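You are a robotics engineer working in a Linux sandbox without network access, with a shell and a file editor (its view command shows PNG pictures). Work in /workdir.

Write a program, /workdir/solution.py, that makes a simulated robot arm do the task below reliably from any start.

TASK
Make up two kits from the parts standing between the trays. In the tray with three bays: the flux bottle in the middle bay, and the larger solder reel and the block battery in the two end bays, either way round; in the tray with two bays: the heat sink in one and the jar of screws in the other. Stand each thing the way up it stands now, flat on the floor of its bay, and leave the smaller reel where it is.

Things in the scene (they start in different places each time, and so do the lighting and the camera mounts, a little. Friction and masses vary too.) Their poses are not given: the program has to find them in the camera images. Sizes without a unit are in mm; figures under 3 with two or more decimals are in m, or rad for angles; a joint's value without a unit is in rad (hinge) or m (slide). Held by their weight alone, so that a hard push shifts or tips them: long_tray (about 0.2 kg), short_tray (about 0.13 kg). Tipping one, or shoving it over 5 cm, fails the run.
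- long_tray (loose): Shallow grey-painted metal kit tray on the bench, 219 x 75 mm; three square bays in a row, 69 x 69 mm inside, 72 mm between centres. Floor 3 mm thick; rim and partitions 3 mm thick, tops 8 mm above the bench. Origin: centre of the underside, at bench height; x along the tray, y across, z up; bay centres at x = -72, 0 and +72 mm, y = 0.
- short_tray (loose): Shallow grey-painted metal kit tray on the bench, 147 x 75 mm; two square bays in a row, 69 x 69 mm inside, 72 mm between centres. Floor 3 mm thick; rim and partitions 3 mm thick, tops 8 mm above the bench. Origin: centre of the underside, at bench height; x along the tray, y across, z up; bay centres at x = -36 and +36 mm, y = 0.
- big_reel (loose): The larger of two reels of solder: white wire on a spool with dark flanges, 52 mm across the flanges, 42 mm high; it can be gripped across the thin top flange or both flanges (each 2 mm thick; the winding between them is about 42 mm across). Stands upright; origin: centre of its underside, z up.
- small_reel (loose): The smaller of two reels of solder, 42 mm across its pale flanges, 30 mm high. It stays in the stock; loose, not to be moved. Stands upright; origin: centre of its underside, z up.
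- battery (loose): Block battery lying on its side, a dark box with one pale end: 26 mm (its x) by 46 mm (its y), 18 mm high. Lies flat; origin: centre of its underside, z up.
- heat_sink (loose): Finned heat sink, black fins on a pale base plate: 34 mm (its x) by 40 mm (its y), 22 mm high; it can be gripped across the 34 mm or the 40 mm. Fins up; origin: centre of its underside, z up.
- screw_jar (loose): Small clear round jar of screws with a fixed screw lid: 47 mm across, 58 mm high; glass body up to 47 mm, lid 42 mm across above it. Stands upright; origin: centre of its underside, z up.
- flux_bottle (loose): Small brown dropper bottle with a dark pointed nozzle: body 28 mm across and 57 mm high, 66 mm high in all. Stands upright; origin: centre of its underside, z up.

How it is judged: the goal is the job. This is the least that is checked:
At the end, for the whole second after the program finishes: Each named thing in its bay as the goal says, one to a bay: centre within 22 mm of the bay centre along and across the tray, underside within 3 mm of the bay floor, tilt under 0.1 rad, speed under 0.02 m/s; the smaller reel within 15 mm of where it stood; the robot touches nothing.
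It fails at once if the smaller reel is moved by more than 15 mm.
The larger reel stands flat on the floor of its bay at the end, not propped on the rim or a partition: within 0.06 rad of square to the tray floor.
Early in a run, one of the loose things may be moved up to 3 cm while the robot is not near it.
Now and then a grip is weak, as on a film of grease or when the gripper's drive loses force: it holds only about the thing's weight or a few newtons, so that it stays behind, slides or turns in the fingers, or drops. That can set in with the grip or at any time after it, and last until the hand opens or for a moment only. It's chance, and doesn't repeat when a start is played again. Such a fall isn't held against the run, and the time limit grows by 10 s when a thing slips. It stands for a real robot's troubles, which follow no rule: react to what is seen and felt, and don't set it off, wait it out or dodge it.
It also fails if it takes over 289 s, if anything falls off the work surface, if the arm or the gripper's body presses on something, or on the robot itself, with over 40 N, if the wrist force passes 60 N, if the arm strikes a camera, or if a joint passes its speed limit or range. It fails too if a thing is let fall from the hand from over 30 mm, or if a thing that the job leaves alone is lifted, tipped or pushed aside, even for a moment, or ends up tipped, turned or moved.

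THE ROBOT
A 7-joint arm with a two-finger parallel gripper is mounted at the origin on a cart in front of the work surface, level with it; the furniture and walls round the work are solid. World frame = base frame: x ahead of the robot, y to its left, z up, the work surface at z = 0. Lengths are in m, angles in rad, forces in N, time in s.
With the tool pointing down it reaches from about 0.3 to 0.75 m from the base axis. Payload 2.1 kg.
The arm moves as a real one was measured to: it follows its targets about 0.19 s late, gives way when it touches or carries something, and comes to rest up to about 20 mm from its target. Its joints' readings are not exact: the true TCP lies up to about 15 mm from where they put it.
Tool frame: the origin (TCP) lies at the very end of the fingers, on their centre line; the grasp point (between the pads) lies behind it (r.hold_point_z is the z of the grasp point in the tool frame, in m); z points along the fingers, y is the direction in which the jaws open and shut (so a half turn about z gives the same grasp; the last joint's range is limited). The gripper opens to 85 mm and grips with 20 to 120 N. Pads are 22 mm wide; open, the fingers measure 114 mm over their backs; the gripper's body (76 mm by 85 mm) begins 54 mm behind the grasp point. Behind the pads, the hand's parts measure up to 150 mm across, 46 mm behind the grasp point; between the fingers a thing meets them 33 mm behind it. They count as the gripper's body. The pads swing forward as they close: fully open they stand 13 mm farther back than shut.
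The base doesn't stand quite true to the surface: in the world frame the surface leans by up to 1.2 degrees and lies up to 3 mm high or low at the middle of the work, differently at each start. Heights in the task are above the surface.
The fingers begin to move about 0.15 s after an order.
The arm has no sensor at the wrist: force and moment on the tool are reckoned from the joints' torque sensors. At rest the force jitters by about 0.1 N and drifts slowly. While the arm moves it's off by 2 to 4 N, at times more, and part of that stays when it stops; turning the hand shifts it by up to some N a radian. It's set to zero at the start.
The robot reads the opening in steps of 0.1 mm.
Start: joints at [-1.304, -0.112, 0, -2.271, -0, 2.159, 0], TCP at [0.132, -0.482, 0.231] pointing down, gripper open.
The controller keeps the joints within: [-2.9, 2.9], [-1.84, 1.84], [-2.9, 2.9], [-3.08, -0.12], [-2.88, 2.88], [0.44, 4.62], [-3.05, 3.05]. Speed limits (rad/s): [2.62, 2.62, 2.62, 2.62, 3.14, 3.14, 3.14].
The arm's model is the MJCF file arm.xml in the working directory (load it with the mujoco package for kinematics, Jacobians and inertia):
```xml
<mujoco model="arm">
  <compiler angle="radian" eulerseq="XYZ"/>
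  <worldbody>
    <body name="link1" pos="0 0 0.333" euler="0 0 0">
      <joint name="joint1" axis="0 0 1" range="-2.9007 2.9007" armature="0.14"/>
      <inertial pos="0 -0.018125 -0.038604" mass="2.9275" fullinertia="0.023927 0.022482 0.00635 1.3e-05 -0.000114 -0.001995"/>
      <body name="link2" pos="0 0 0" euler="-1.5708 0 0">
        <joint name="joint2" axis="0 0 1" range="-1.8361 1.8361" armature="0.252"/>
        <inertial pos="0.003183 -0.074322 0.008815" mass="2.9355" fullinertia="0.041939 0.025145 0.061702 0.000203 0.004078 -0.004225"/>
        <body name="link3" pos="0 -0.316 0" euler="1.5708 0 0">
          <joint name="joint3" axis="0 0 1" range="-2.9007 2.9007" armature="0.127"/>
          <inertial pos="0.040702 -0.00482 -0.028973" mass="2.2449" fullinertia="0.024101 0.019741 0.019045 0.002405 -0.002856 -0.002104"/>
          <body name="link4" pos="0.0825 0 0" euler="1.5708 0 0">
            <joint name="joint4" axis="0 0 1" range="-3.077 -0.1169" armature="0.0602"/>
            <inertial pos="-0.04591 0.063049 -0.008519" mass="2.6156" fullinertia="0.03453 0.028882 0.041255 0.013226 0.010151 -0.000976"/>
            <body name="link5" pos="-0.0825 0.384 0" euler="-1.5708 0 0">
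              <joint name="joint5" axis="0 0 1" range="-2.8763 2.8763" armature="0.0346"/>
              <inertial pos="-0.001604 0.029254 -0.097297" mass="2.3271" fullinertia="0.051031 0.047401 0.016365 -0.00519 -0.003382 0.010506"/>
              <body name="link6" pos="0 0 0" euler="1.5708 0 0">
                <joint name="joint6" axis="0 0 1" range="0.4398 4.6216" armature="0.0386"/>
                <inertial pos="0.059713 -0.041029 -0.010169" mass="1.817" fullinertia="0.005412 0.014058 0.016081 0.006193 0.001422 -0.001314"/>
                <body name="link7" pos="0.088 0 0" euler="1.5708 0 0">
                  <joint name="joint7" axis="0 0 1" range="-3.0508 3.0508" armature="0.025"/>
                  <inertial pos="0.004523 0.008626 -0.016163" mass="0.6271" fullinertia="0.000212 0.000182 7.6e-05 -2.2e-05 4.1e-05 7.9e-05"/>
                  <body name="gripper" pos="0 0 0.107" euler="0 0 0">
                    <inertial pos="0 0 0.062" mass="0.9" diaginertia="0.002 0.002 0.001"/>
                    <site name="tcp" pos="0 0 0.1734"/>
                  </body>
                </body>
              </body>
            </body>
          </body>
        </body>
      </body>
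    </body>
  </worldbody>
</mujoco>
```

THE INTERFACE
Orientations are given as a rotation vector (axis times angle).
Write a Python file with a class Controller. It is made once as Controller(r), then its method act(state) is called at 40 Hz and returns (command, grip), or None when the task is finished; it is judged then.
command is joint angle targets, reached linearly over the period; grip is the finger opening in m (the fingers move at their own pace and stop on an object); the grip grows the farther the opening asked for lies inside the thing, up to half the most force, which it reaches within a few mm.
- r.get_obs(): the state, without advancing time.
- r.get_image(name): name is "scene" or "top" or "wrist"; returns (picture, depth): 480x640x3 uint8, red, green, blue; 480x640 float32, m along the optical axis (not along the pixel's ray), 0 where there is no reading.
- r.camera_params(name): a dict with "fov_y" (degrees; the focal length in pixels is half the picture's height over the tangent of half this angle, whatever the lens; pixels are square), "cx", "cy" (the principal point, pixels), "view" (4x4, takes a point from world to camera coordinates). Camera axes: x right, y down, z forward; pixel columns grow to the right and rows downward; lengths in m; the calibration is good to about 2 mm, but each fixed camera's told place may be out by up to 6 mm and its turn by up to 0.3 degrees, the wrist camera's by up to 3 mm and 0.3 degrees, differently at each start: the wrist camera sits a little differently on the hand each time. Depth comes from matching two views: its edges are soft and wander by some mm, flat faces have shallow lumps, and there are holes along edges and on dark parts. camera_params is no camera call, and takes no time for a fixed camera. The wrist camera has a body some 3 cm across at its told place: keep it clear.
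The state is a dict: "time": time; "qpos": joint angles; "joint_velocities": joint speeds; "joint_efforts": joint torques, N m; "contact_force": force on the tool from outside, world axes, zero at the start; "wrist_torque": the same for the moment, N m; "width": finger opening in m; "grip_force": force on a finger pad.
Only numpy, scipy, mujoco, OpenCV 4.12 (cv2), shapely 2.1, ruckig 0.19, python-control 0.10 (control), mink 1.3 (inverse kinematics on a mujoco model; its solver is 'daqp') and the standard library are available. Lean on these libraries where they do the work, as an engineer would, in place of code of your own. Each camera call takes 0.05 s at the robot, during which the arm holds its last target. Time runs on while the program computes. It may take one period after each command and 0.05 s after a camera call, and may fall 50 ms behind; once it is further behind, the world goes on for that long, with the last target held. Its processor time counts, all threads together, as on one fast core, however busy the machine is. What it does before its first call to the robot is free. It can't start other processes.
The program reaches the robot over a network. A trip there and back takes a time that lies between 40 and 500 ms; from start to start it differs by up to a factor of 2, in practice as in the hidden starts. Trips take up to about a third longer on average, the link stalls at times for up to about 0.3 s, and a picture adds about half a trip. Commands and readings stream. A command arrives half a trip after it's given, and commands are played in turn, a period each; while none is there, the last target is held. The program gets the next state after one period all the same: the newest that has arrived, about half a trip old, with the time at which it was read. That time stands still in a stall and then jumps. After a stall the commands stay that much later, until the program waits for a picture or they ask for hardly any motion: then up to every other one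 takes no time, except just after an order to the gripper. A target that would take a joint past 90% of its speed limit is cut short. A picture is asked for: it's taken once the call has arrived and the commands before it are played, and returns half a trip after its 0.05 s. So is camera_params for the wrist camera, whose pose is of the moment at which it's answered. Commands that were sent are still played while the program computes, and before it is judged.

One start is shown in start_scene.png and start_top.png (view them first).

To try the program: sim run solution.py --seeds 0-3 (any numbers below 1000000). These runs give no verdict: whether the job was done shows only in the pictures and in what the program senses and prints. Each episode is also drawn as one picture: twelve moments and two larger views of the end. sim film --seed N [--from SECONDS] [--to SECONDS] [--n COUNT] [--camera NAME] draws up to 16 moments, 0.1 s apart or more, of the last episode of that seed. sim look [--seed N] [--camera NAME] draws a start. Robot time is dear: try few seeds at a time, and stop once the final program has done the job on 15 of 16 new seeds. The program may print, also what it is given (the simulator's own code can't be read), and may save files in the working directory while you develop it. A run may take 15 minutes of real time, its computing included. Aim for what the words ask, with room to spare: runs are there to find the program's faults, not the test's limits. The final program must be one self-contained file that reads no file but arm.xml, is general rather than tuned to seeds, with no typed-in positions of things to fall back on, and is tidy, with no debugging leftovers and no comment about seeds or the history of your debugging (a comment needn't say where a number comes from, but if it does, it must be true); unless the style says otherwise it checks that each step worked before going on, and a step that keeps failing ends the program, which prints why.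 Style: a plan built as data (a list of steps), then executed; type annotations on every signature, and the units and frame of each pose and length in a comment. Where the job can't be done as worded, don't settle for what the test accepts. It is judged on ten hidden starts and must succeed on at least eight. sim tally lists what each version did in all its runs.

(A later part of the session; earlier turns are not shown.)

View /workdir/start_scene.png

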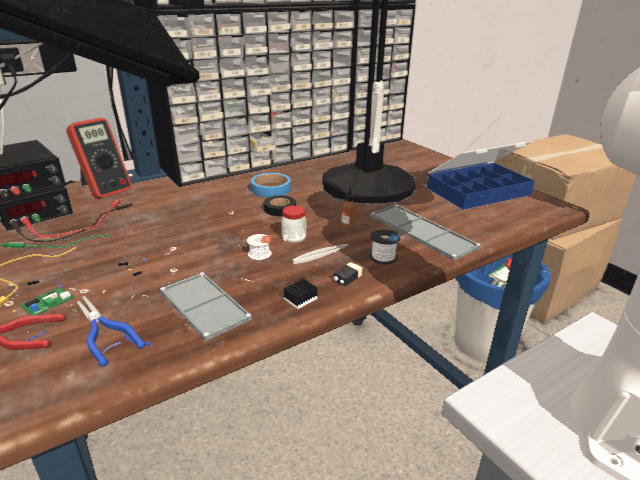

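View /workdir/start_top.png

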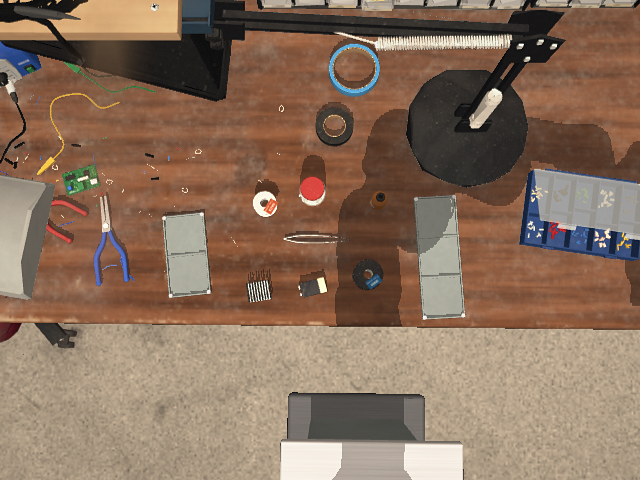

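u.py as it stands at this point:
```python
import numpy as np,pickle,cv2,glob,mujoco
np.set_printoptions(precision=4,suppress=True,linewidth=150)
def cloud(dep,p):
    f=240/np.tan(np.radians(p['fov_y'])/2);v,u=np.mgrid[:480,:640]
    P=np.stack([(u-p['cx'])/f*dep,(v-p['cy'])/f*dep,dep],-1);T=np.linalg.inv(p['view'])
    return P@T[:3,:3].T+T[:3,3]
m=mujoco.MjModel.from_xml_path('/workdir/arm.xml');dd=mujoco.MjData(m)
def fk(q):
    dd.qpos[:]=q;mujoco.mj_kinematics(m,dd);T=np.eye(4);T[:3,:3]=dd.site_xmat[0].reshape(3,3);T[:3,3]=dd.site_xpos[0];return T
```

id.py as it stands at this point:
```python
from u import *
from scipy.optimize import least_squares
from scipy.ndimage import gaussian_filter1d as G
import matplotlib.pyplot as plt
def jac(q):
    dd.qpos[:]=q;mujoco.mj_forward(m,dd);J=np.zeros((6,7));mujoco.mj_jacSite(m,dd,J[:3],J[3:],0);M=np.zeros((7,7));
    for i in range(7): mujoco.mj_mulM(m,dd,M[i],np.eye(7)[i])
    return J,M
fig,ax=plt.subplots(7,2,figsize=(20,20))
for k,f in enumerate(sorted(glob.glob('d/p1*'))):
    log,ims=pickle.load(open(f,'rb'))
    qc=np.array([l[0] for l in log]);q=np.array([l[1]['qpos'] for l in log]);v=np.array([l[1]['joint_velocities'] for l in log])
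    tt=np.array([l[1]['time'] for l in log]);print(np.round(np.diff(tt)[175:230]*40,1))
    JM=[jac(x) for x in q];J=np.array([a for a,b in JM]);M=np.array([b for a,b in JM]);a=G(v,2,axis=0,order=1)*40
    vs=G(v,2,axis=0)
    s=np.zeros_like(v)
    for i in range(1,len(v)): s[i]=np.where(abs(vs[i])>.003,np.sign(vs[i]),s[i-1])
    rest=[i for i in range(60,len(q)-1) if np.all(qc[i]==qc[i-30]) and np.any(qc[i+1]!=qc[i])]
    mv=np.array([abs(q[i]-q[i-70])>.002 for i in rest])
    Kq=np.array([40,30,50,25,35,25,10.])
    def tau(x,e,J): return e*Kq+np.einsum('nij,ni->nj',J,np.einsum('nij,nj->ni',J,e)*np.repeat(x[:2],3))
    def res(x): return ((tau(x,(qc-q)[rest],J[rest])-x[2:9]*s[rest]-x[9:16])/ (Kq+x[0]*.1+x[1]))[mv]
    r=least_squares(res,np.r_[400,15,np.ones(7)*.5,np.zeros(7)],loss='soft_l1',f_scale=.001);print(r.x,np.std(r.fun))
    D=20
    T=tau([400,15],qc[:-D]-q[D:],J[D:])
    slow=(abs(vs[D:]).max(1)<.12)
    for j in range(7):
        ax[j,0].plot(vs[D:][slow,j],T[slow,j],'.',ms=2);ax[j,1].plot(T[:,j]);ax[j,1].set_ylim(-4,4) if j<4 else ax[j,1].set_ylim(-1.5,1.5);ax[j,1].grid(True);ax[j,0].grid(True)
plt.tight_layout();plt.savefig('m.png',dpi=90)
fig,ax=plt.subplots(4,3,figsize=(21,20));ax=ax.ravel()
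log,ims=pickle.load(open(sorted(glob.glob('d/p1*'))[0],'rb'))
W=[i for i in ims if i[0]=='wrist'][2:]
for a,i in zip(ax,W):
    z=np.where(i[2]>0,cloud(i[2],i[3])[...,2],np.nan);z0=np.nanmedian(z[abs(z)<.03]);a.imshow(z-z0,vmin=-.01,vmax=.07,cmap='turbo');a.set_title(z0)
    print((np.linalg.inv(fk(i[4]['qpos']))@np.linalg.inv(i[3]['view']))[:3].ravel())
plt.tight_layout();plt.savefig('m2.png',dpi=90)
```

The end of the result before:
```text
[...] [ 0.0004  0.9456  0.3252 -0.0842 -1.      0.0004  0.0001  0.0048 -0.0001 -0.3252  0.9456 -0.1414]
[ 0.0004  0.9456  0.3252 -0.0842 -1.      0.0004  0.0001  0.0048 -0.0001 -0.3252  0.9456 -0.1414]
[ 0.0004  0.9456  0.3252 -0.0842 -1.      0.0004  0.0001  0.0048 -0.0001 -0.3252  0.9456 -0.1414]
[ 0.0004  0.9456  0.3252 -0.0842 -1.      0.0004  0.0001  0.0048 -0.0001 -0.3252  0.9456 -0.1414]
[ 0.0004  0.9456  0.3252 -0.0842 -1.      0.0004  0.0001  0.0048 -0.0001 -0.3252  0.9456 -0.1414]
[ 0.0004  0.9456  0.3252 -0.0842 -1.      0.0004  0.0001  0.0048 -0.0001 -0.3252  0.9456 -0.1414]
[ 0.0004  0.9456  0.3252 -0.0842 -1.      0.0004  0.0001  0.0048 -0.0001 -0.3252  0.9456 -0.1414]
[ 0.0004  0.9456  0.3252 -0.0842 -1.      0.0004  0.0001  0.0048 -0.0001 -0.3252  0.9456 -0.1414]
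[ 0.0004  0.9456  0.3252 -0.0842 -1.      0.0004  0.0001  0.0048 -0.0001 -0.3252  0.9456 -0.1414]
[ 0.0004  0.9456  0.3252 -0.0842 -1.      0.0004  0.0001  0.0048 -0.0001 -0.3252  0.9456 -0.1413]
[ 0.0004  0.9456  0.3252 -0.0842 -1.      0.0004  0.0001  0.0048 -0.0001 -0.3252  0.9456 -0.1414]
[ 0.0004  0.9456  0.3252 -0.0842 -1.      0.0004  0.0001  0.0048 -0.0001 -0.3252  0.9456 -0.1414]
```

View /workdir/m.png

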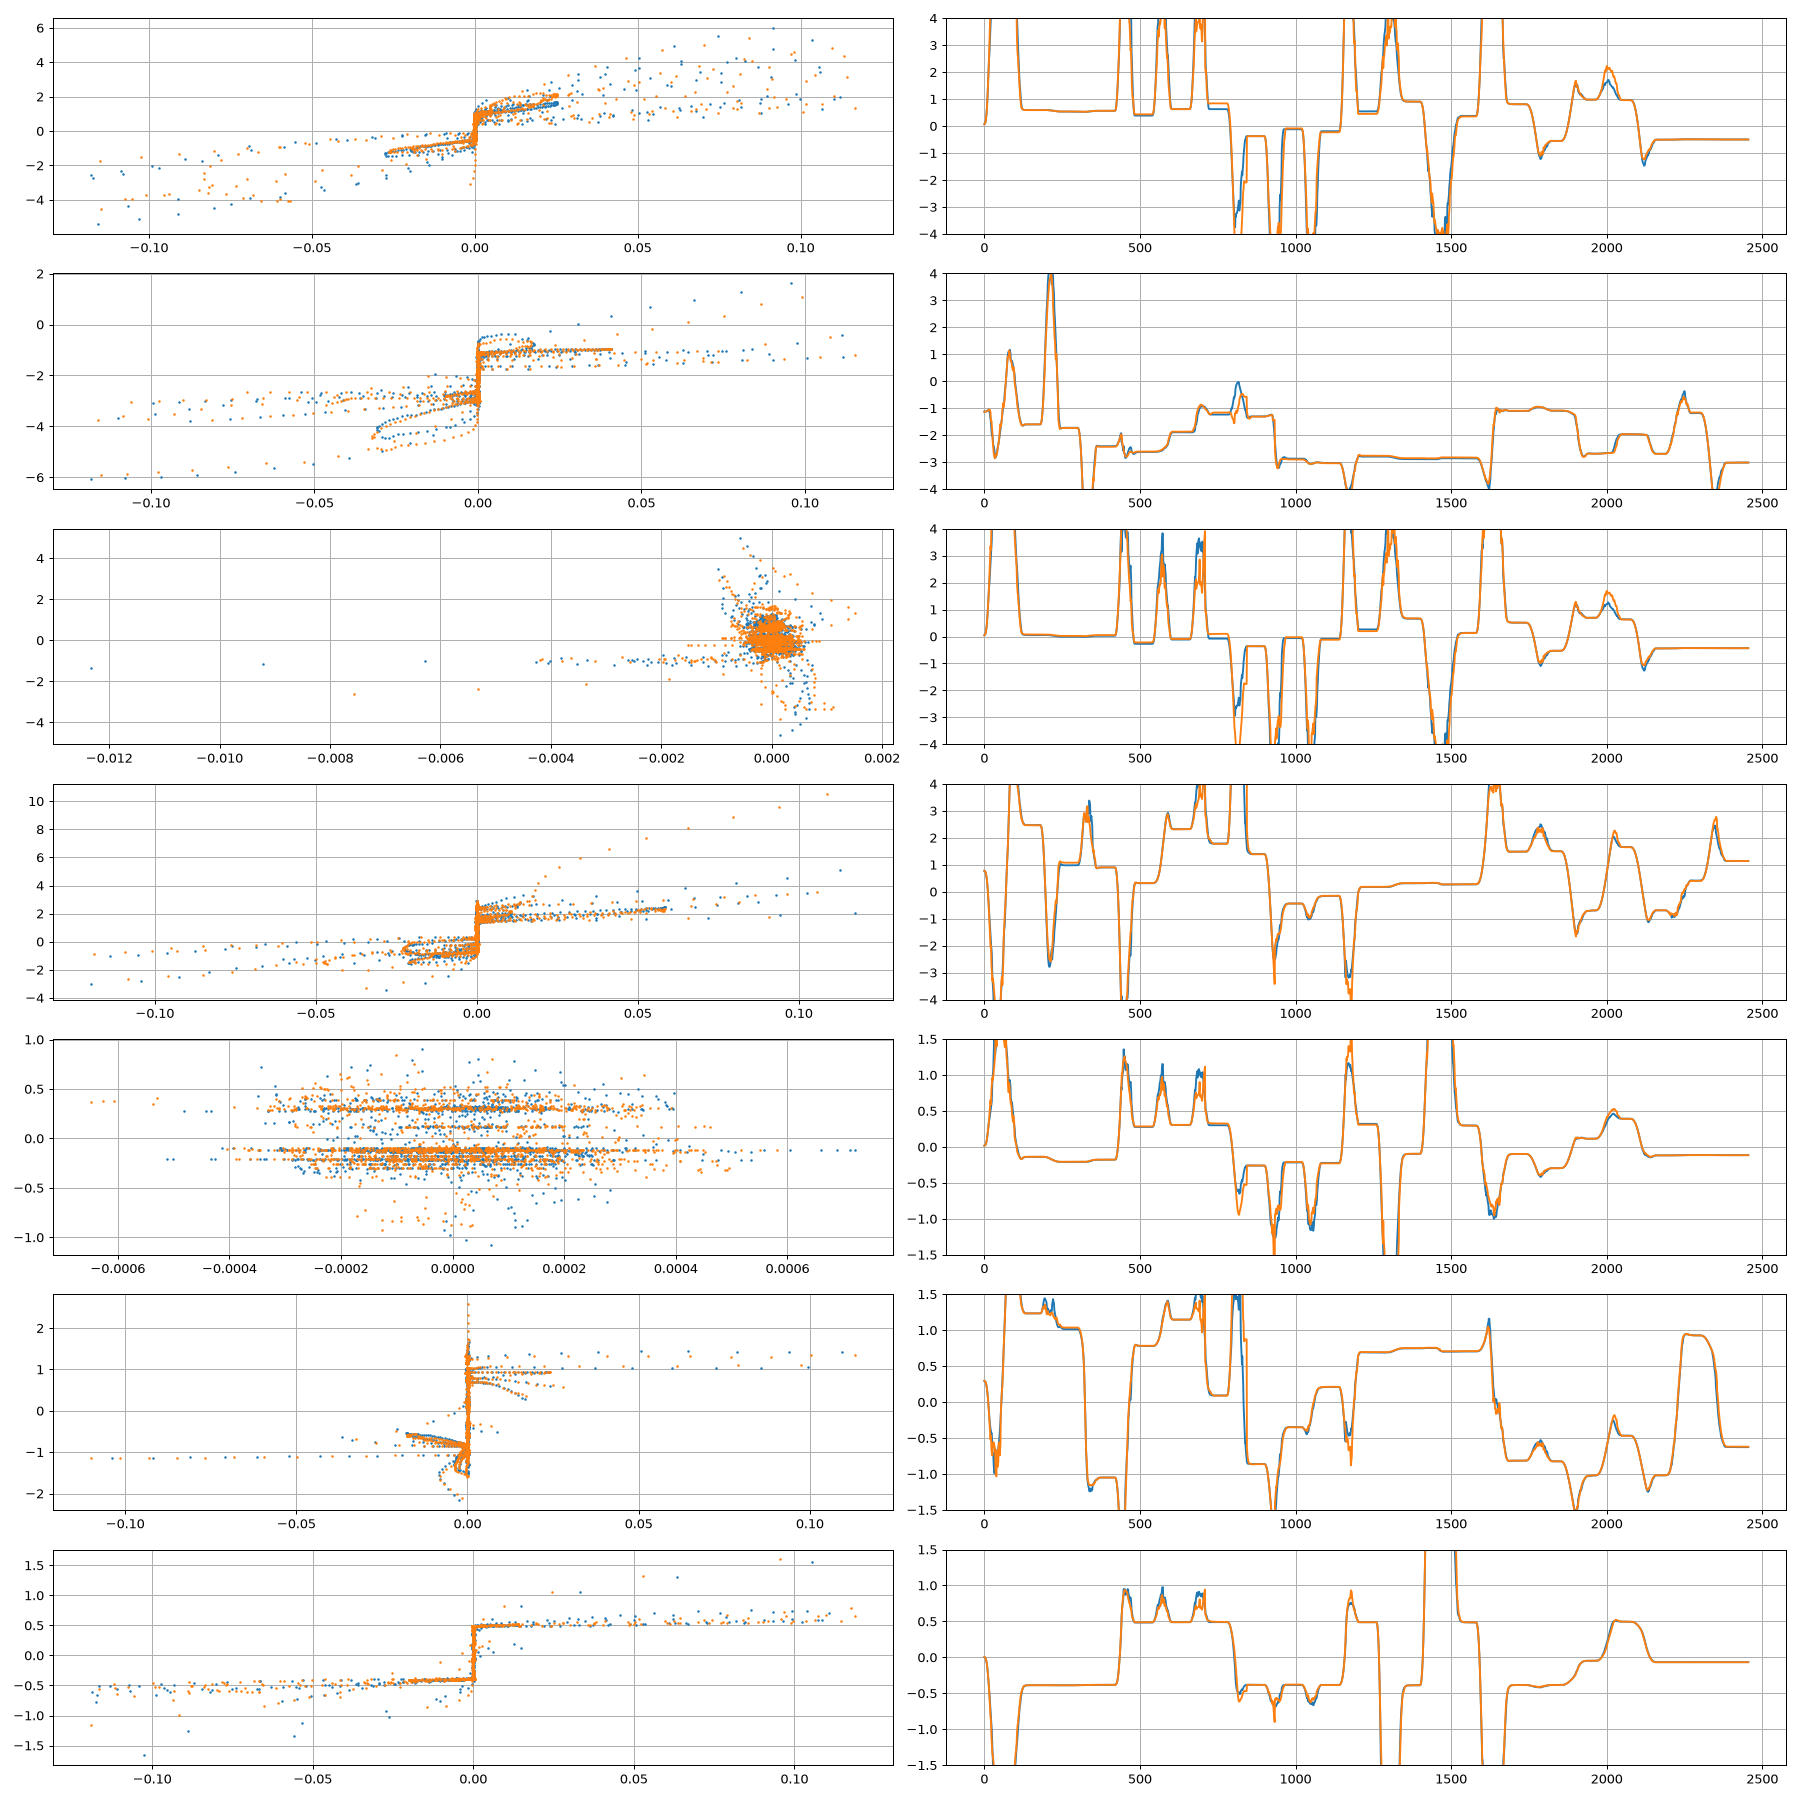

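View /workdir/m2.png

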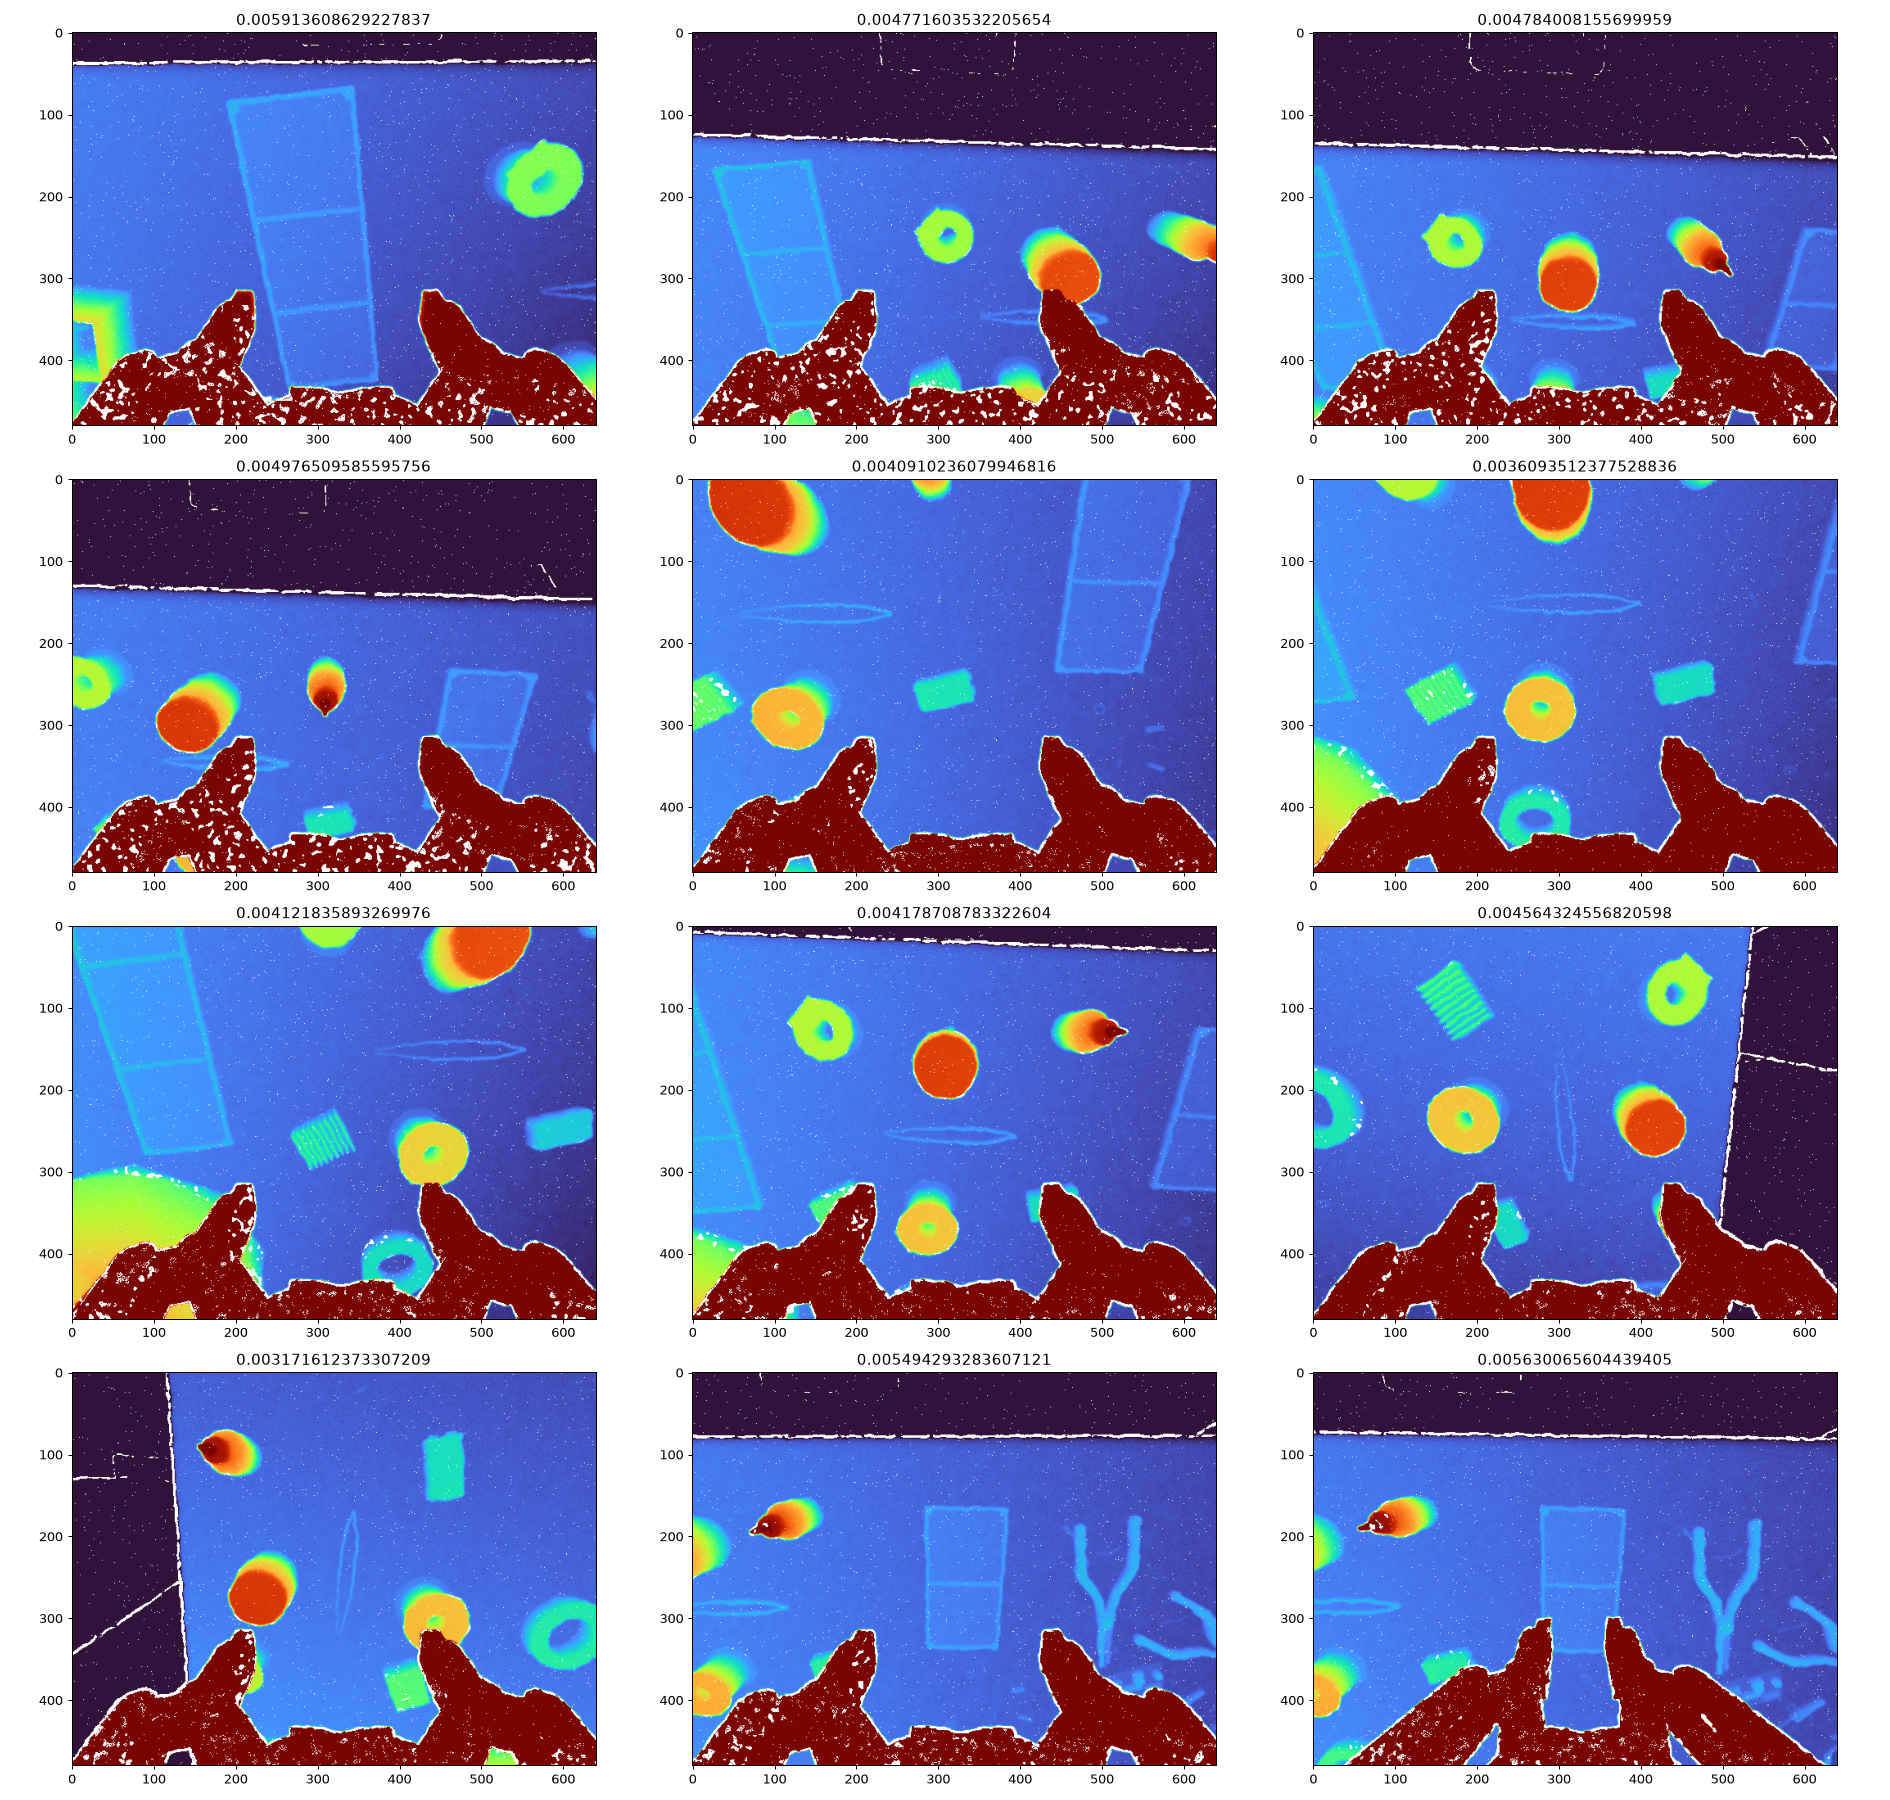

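```bash
cd /workdir; cat > id.py <<'E'
from u import *
from scipy.optimize import least_squares
from scipy.ndimage import gaussian_filter1d as G
def jac(q,off):
    dd.qpos[:]=q;mujoco.mj_forward(m,dd);J=np.zeros((6,7));mujoco.mj_jac(m,dd,J[:3],J[3:],dd.site_xpos[0]-off*dd.site_xmat[0].reshape(3,3)[:,2],m.nbody-1);return J
log,ims=pickle.load(open(sorted(glob.glob('d/p1*'))[0],'rb'))
qc=np.array([l[0] for l in log]);q=np.array([l[1]['qpos'] for l in log]);v=np.array([l[1]['joint_velocities'] for l in log])
vs=G(v,2,axis=0);s=np.zeros_like(v);last=np.zeros_like(v)
for i in range(1,len(v)): s[i]=np.where(abs(vs[i])>.002,np.sign(vs[i]),s[i-1]);last[i]=np.where(abs(vs[i])>.002,i,last[i-1])
rest=[i for i in range(60,len(q)-1) if np.all(qc[i]==qc[i-30]) and np.any(qc[i+1]!=qc[i])]
mv=np.array([last[i]>last[i].max()-8 for i in rest]);print(mv.sum(0))
Kq=np.array([40,30,50,25,35,25,10.])
for off in [0,.1,.15,.1734,.2,.28]:
    J=np.array([jac(q[i],off) for i in rest]);e=(qc-q)[rest]
    def res(x): return ((e*Kq+np.einsum('nij,ni->nj',J,np.einsum('nij,nj->ni',J,e)*np.repeat(x[:2],3))-x[2:9]*s[rest]-x[9:16]-x[16]*J[:,2])/(Kq+x[0]*.03+x[1]))[mv]
    r=least_squares(lambda x:np.r_[res(x),1e-6*x[2:]],np.r_[400,15,np.ones(7)*.5,np.zeros(8)],loss='soft_l1',f_scale=.001);print(off,r.x,np.std(r.fun))
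import matplotlib.pyplot as plt
fig,ax=plt.subplots(2,4,figsize=(22,12))
for k,f in enumerate(sorted(glob.glob('d/p1*'))):
  log,ims=pickle.load(open(f,'rb'))
  W=[i for i in ims if i[0]=='wrist']
  for i in ims:
    if i[0]=='scene':continue
    P=cloud(i[2],i[3]);ok=(i[2]>0)&(abs(P[...,2])<.03)&(P[...,0]>.37)
    Q=P[ok][::7];A=np.c_[Q[:,:2]-[.5,.1],np.ones(len(Q))];w=np.ones(len(Q),bool)
    for t in [.01,.005,.003,.002,.001,.001]: c=np.linalg.lstsq(A[w],Q[w,2],rcond=None)[0];w=abs(A@c-Q[:,2])<t
    h=P[...,2]-(P[...,:2]-[.5,.1])@c[:2]-c[2];im=i[1].astype(float)
    red=(im[...,0]>2.5*im[...,1])&(im[...,2]>.7*im[...,1])&(abs(h-.058)<.005)&(i[2]>0)
    rr=cv2.minAreaRect((P[red][:,:2]*1000).astype('f4')) if red.sum()>50 else [[0],[0]]
    print(i[0],fk(i[4]['qpos'])[:3,3],c,np.round(rr[0],1),np.round(rr[1],1),np.median(h[red]).round(4) if red.any() else 0)
  for j,i in enumerate([W[0],W[-1]]):
    T=np.linalg.inv(fk(i[4]['qpos']));P=cloud(i[2],i[3])@T[:3,:3].T+T[:3,3];ok=(i[2]>0)&(P[...,2]<.02)&(P[...,2]>-.06);Q=P[ok]*1000
    ax[k,2*j].scatter(Q[:,1],Q[:,2],c=i[1][ok]/255,s=2);ax[k,2*j+1].scatter(Q[:,1],Q[:,0],c=Q[:,2],s=2,cmap='turbo');print(i[4]['width'])
for a in ax.ravel():a.grid()
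plt.tight_layout();plt.savefig('m.png',dpi=90)
E
python id.py
```

View /workdir/m.png

```text
[ 8 12  0 13  0  7 11]
0 [149.4914   1.0691   0.3857   0.5417  -0.       0.7804  -0.       0.6673   0.2059   0.179   -0.8047  -0.      -0.0714   0.      -0.2186   0.0398
   0.5334] 0.002037462835927469
0.1 [225.0513   7.3722   0.3611   0.6743   0.       0.8039  -0.       0.7094   0.3107   0.1795  -0.7302   0.      -0.1599   0.      -0.2356   0.0455
   1.248 ] 0.0016500999675309453
0.15 [291.4574  11.8504   0.3545   0.802   -0.       0.8177  -0.       0.7559   0.3852   0.1838  -0.6831  -0.      -0.2295   0.      -0.2406   0.0495
   1.8594] 0.001650902640426786
0.1734 [328.7178  14.4133   0.3504   0.8819  -0.       0.8196   0.       0.7901   0.4278   0.1866  -0.6704  -0.      -0.2609   0.      -0.2376   0.0519
   2.1857] 0.0017268701306420648
0.2 [370.3234  17.6069   0.341    0.983    0.       0.8109   0.       0.8461   0.4809   0.1895  -0.6682   0.      -0.2935  -0.      -0.2315   0.0547
   2.5479] 0.0018783755382522718
0.28 [254.4554  17.9963   0.2247   0.9498   0.       0.6153   0.       0.9784   0.4874   0.164   -1.0741   0.       0.03    -0.      -0.1452   0.0551
   1.1918] 0.0026872191413419787
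top [ 0.1317 -0.4818  0.2274] [-0.0195  0.0024 -0.0019] [435.5 102.3] [34.7 27.8] 0.0566
wrist [ 0.1317 -0.4818  0.2274] [-0.0377 -0.0172 -0.0129] [0] [0] 0
wrist [ 0.4738 -0.119   0.1553] [-0.0111 -0.0231 -0.0009] [445.6  80.8] [38.1 39. ] 0.0574
wrist [ 0.4782 -0.1198  0.0558] [-0.0099 -0.0195 -0.0002] [0] [0] 0
wrist [0.4323 0.0083 0.1027] [-0.0071 -0.0182  0.0024] [443.5  87.7] [43.5 36.2] 0.0573
wrist [0.4254 0.0963 0.1047] [-0.0023 -0.0156  0.0043] [446.3  88. ] [39.7 42.6] 0.0572
wrist [0.428  0.1964 0.1052] [-0.0005 -0.0128  0.0059] [446.6  88.9] [40.9 43.1] 0.0573
wrist [0.569  0.2018 0.1039] [-0.0005 -0.0178  0.0055] [451.   87.8] [32.4 43.6] 0.0573
wrist [0.5766 0.1023 0.1005] [-0.0026 -0.0205  0.0036] [454.8  86.9] [24.3 41. ] 0.0574
wrist [0.5753 0.0013 0.1008] [-0.007  -0.0237  0.0017] [454.4  86.2] [43.9 25.7] 0.0573
top [0.5753 0.0013 0.1008] [-0.0188  0.0025 -0.0018] [0] [0] 0.0568
wrist [0.5037 0.098  0.1121] [-0.003  -0.0186  0.0039] [446.6  86.7] [40.  40.6] 0.0574
wrist [0.5032 0.0985 0.1119] [-0.0031 -0.0158  0.0039] [447.4  89.9] [40.5 42.3] 0.0573
wrist [0.5034 0.0985 0.1119] [-0.0057 -0.0189  0.0039] [443.7  87.8] [42.5 39.6] 0.0574
wrist [0.4702 0.3182 0.1343] [ 0.0034 -0.0134  0.0079] [0] [0] 0
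wrist [0.4717 0.3233 0.1289] [ 0.004  -0.0135  0.008 ] [0] [0] 0
0.085442
0.029988
top [ 0.1317 -0.4818  0.2274] [-0.0008  0.0112  0.0122] [ 462.  -101.4] [ 24.8 456.1] 0.0555
wrist [ 0.1317 -0.4818  0.2274] [-0.0207 -0.0043 -0.0093] [0] [0] 0.0538
wrist [ 0.4738 -0.119   0.1554] [ 0.0045 -0.0139  0.0021] [427.3  83.9] [39.8 17.4] 0.0571
wrist [ 0.4779 -0.1198  0.0558] [ 0.006  -0.0102  0.0026] [0] [0] 0
wrist [0.4322 0.0081 0.1027] [ 0.0096 -0.0086  0.0056] [424.6 100.1] [41.6 41.7] 0.0573
wrist [0.4253 0.0963 0.1047] [ 0.0131 -0.0058  0.0078] [425.1 100.3] [42.2 39.8] 0.0572
wrist [0.4283 0.1956 0.1055] [ 0.0152 -0.0037  0.0096] [424.9 102.2] [40.8 42.5] 0.0572
wrist [0.569  0.2018 0.1039] [ 0.0155 -0.0087  0.0093] [440.8 101.9] [10.5 35.9] 0.057
wrist [0.5767 0.1021 0.1004] [ 0.0131 -0.0113  0.0072] [444.7  98.8] [20.2  3.4] 0.0562
wrist [0.5753 0.0014 0.1008] [ 0.0091 -0.014   0.0049] [444.2  98. ] [23.4  4. ] 0.0565
top [0.5753 0.0014 0.1008] [-0.0013  0.0115  0.0121] [0] [0] 0.057
wrist [0.5035 0.0983 0.1122] [ 0.013  -0.009   0.0074] [424.8  99.6] [40.7 39.9] 0.0573
wrist [0.5032 0.0984 0.112 ] [ 0.0162 -0.0043  0.0074] [423.1 100.4] [40.3 42.6] 0.0573
wrist [0.5033 0.0985 0.112 ] [ 0.0075 -0.0069  0.0074] [424.4  98.6] [41.7 39.9] 0.0573
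wrist [0.4702 0.3182 0.1343] [ 0.0194 -0.0044  0.0121] [0] [0] 0
wrist [0.4717 0.3233 0.1289] [ 0.0198 -0.0046  0.0122] [0] [0] 0
0.085442
0.029988
```

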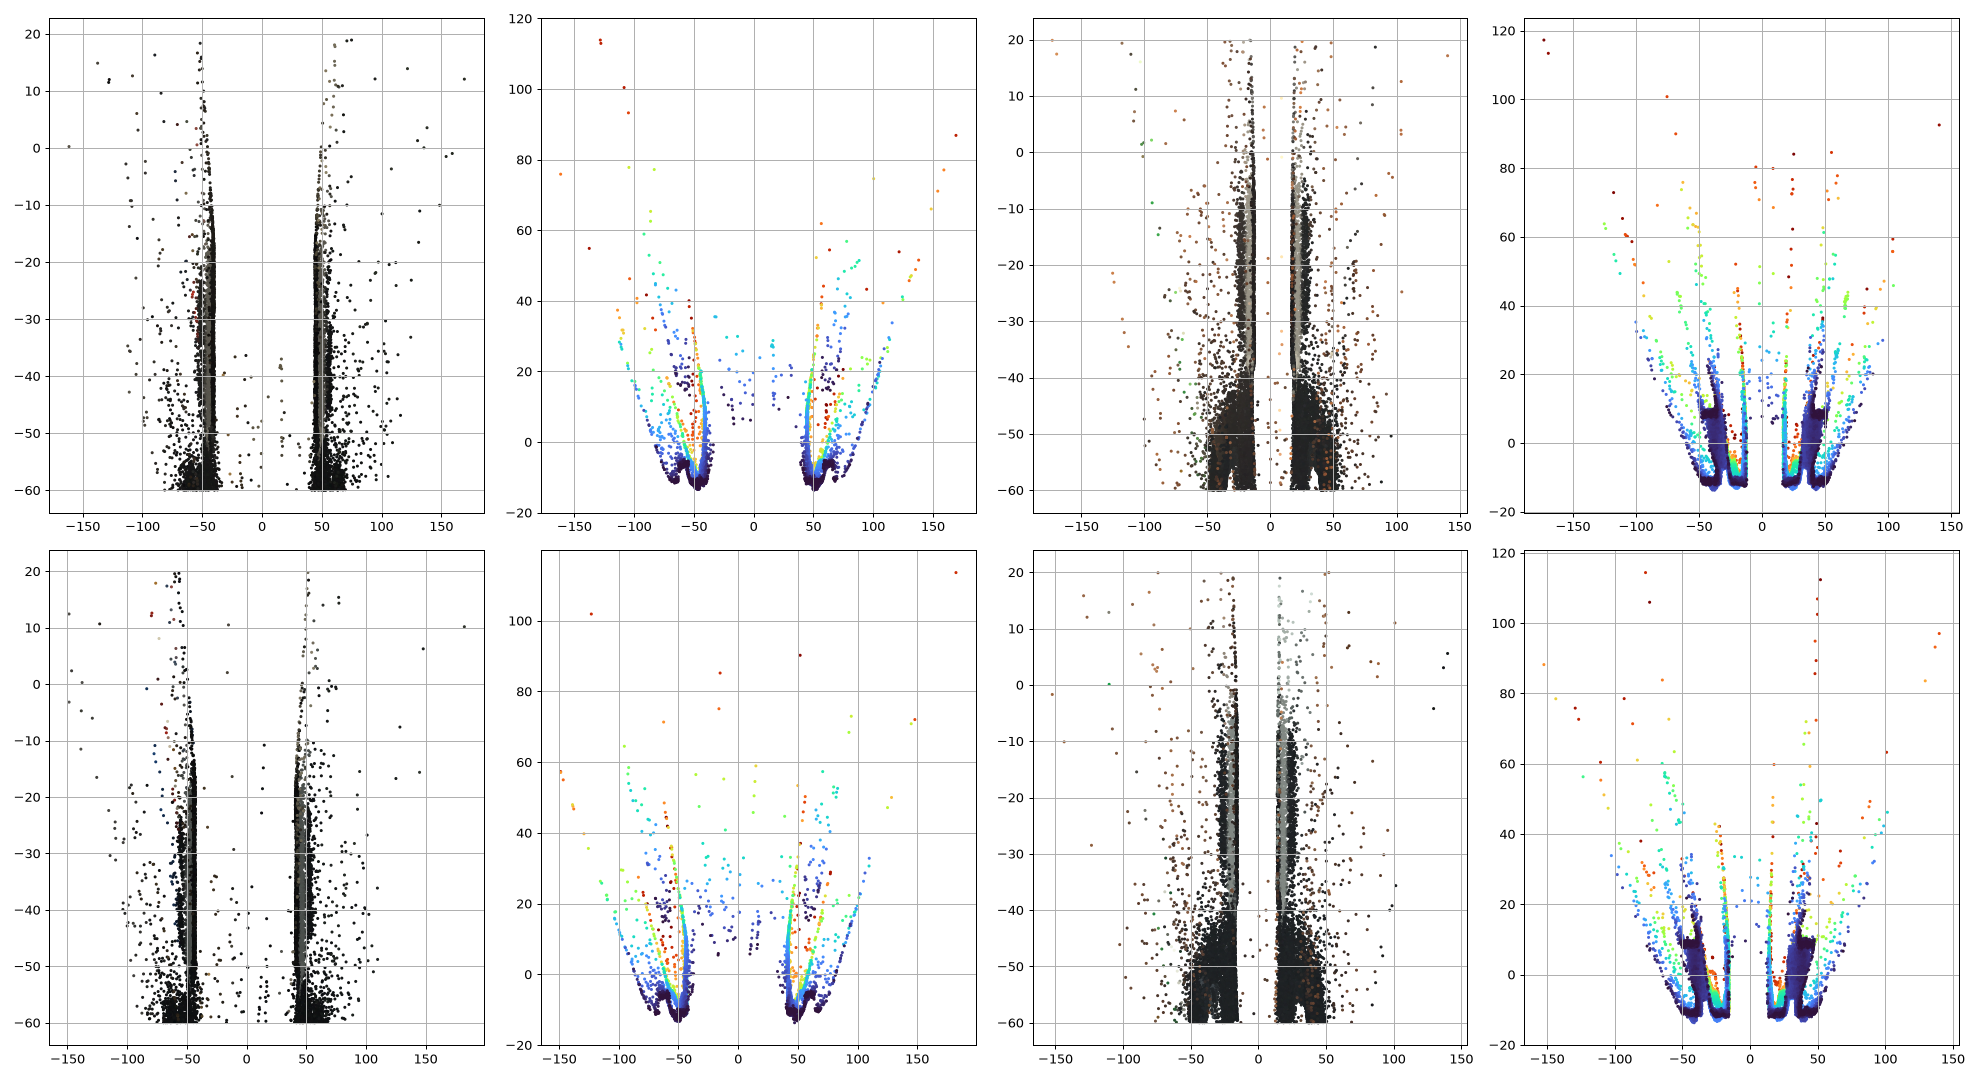

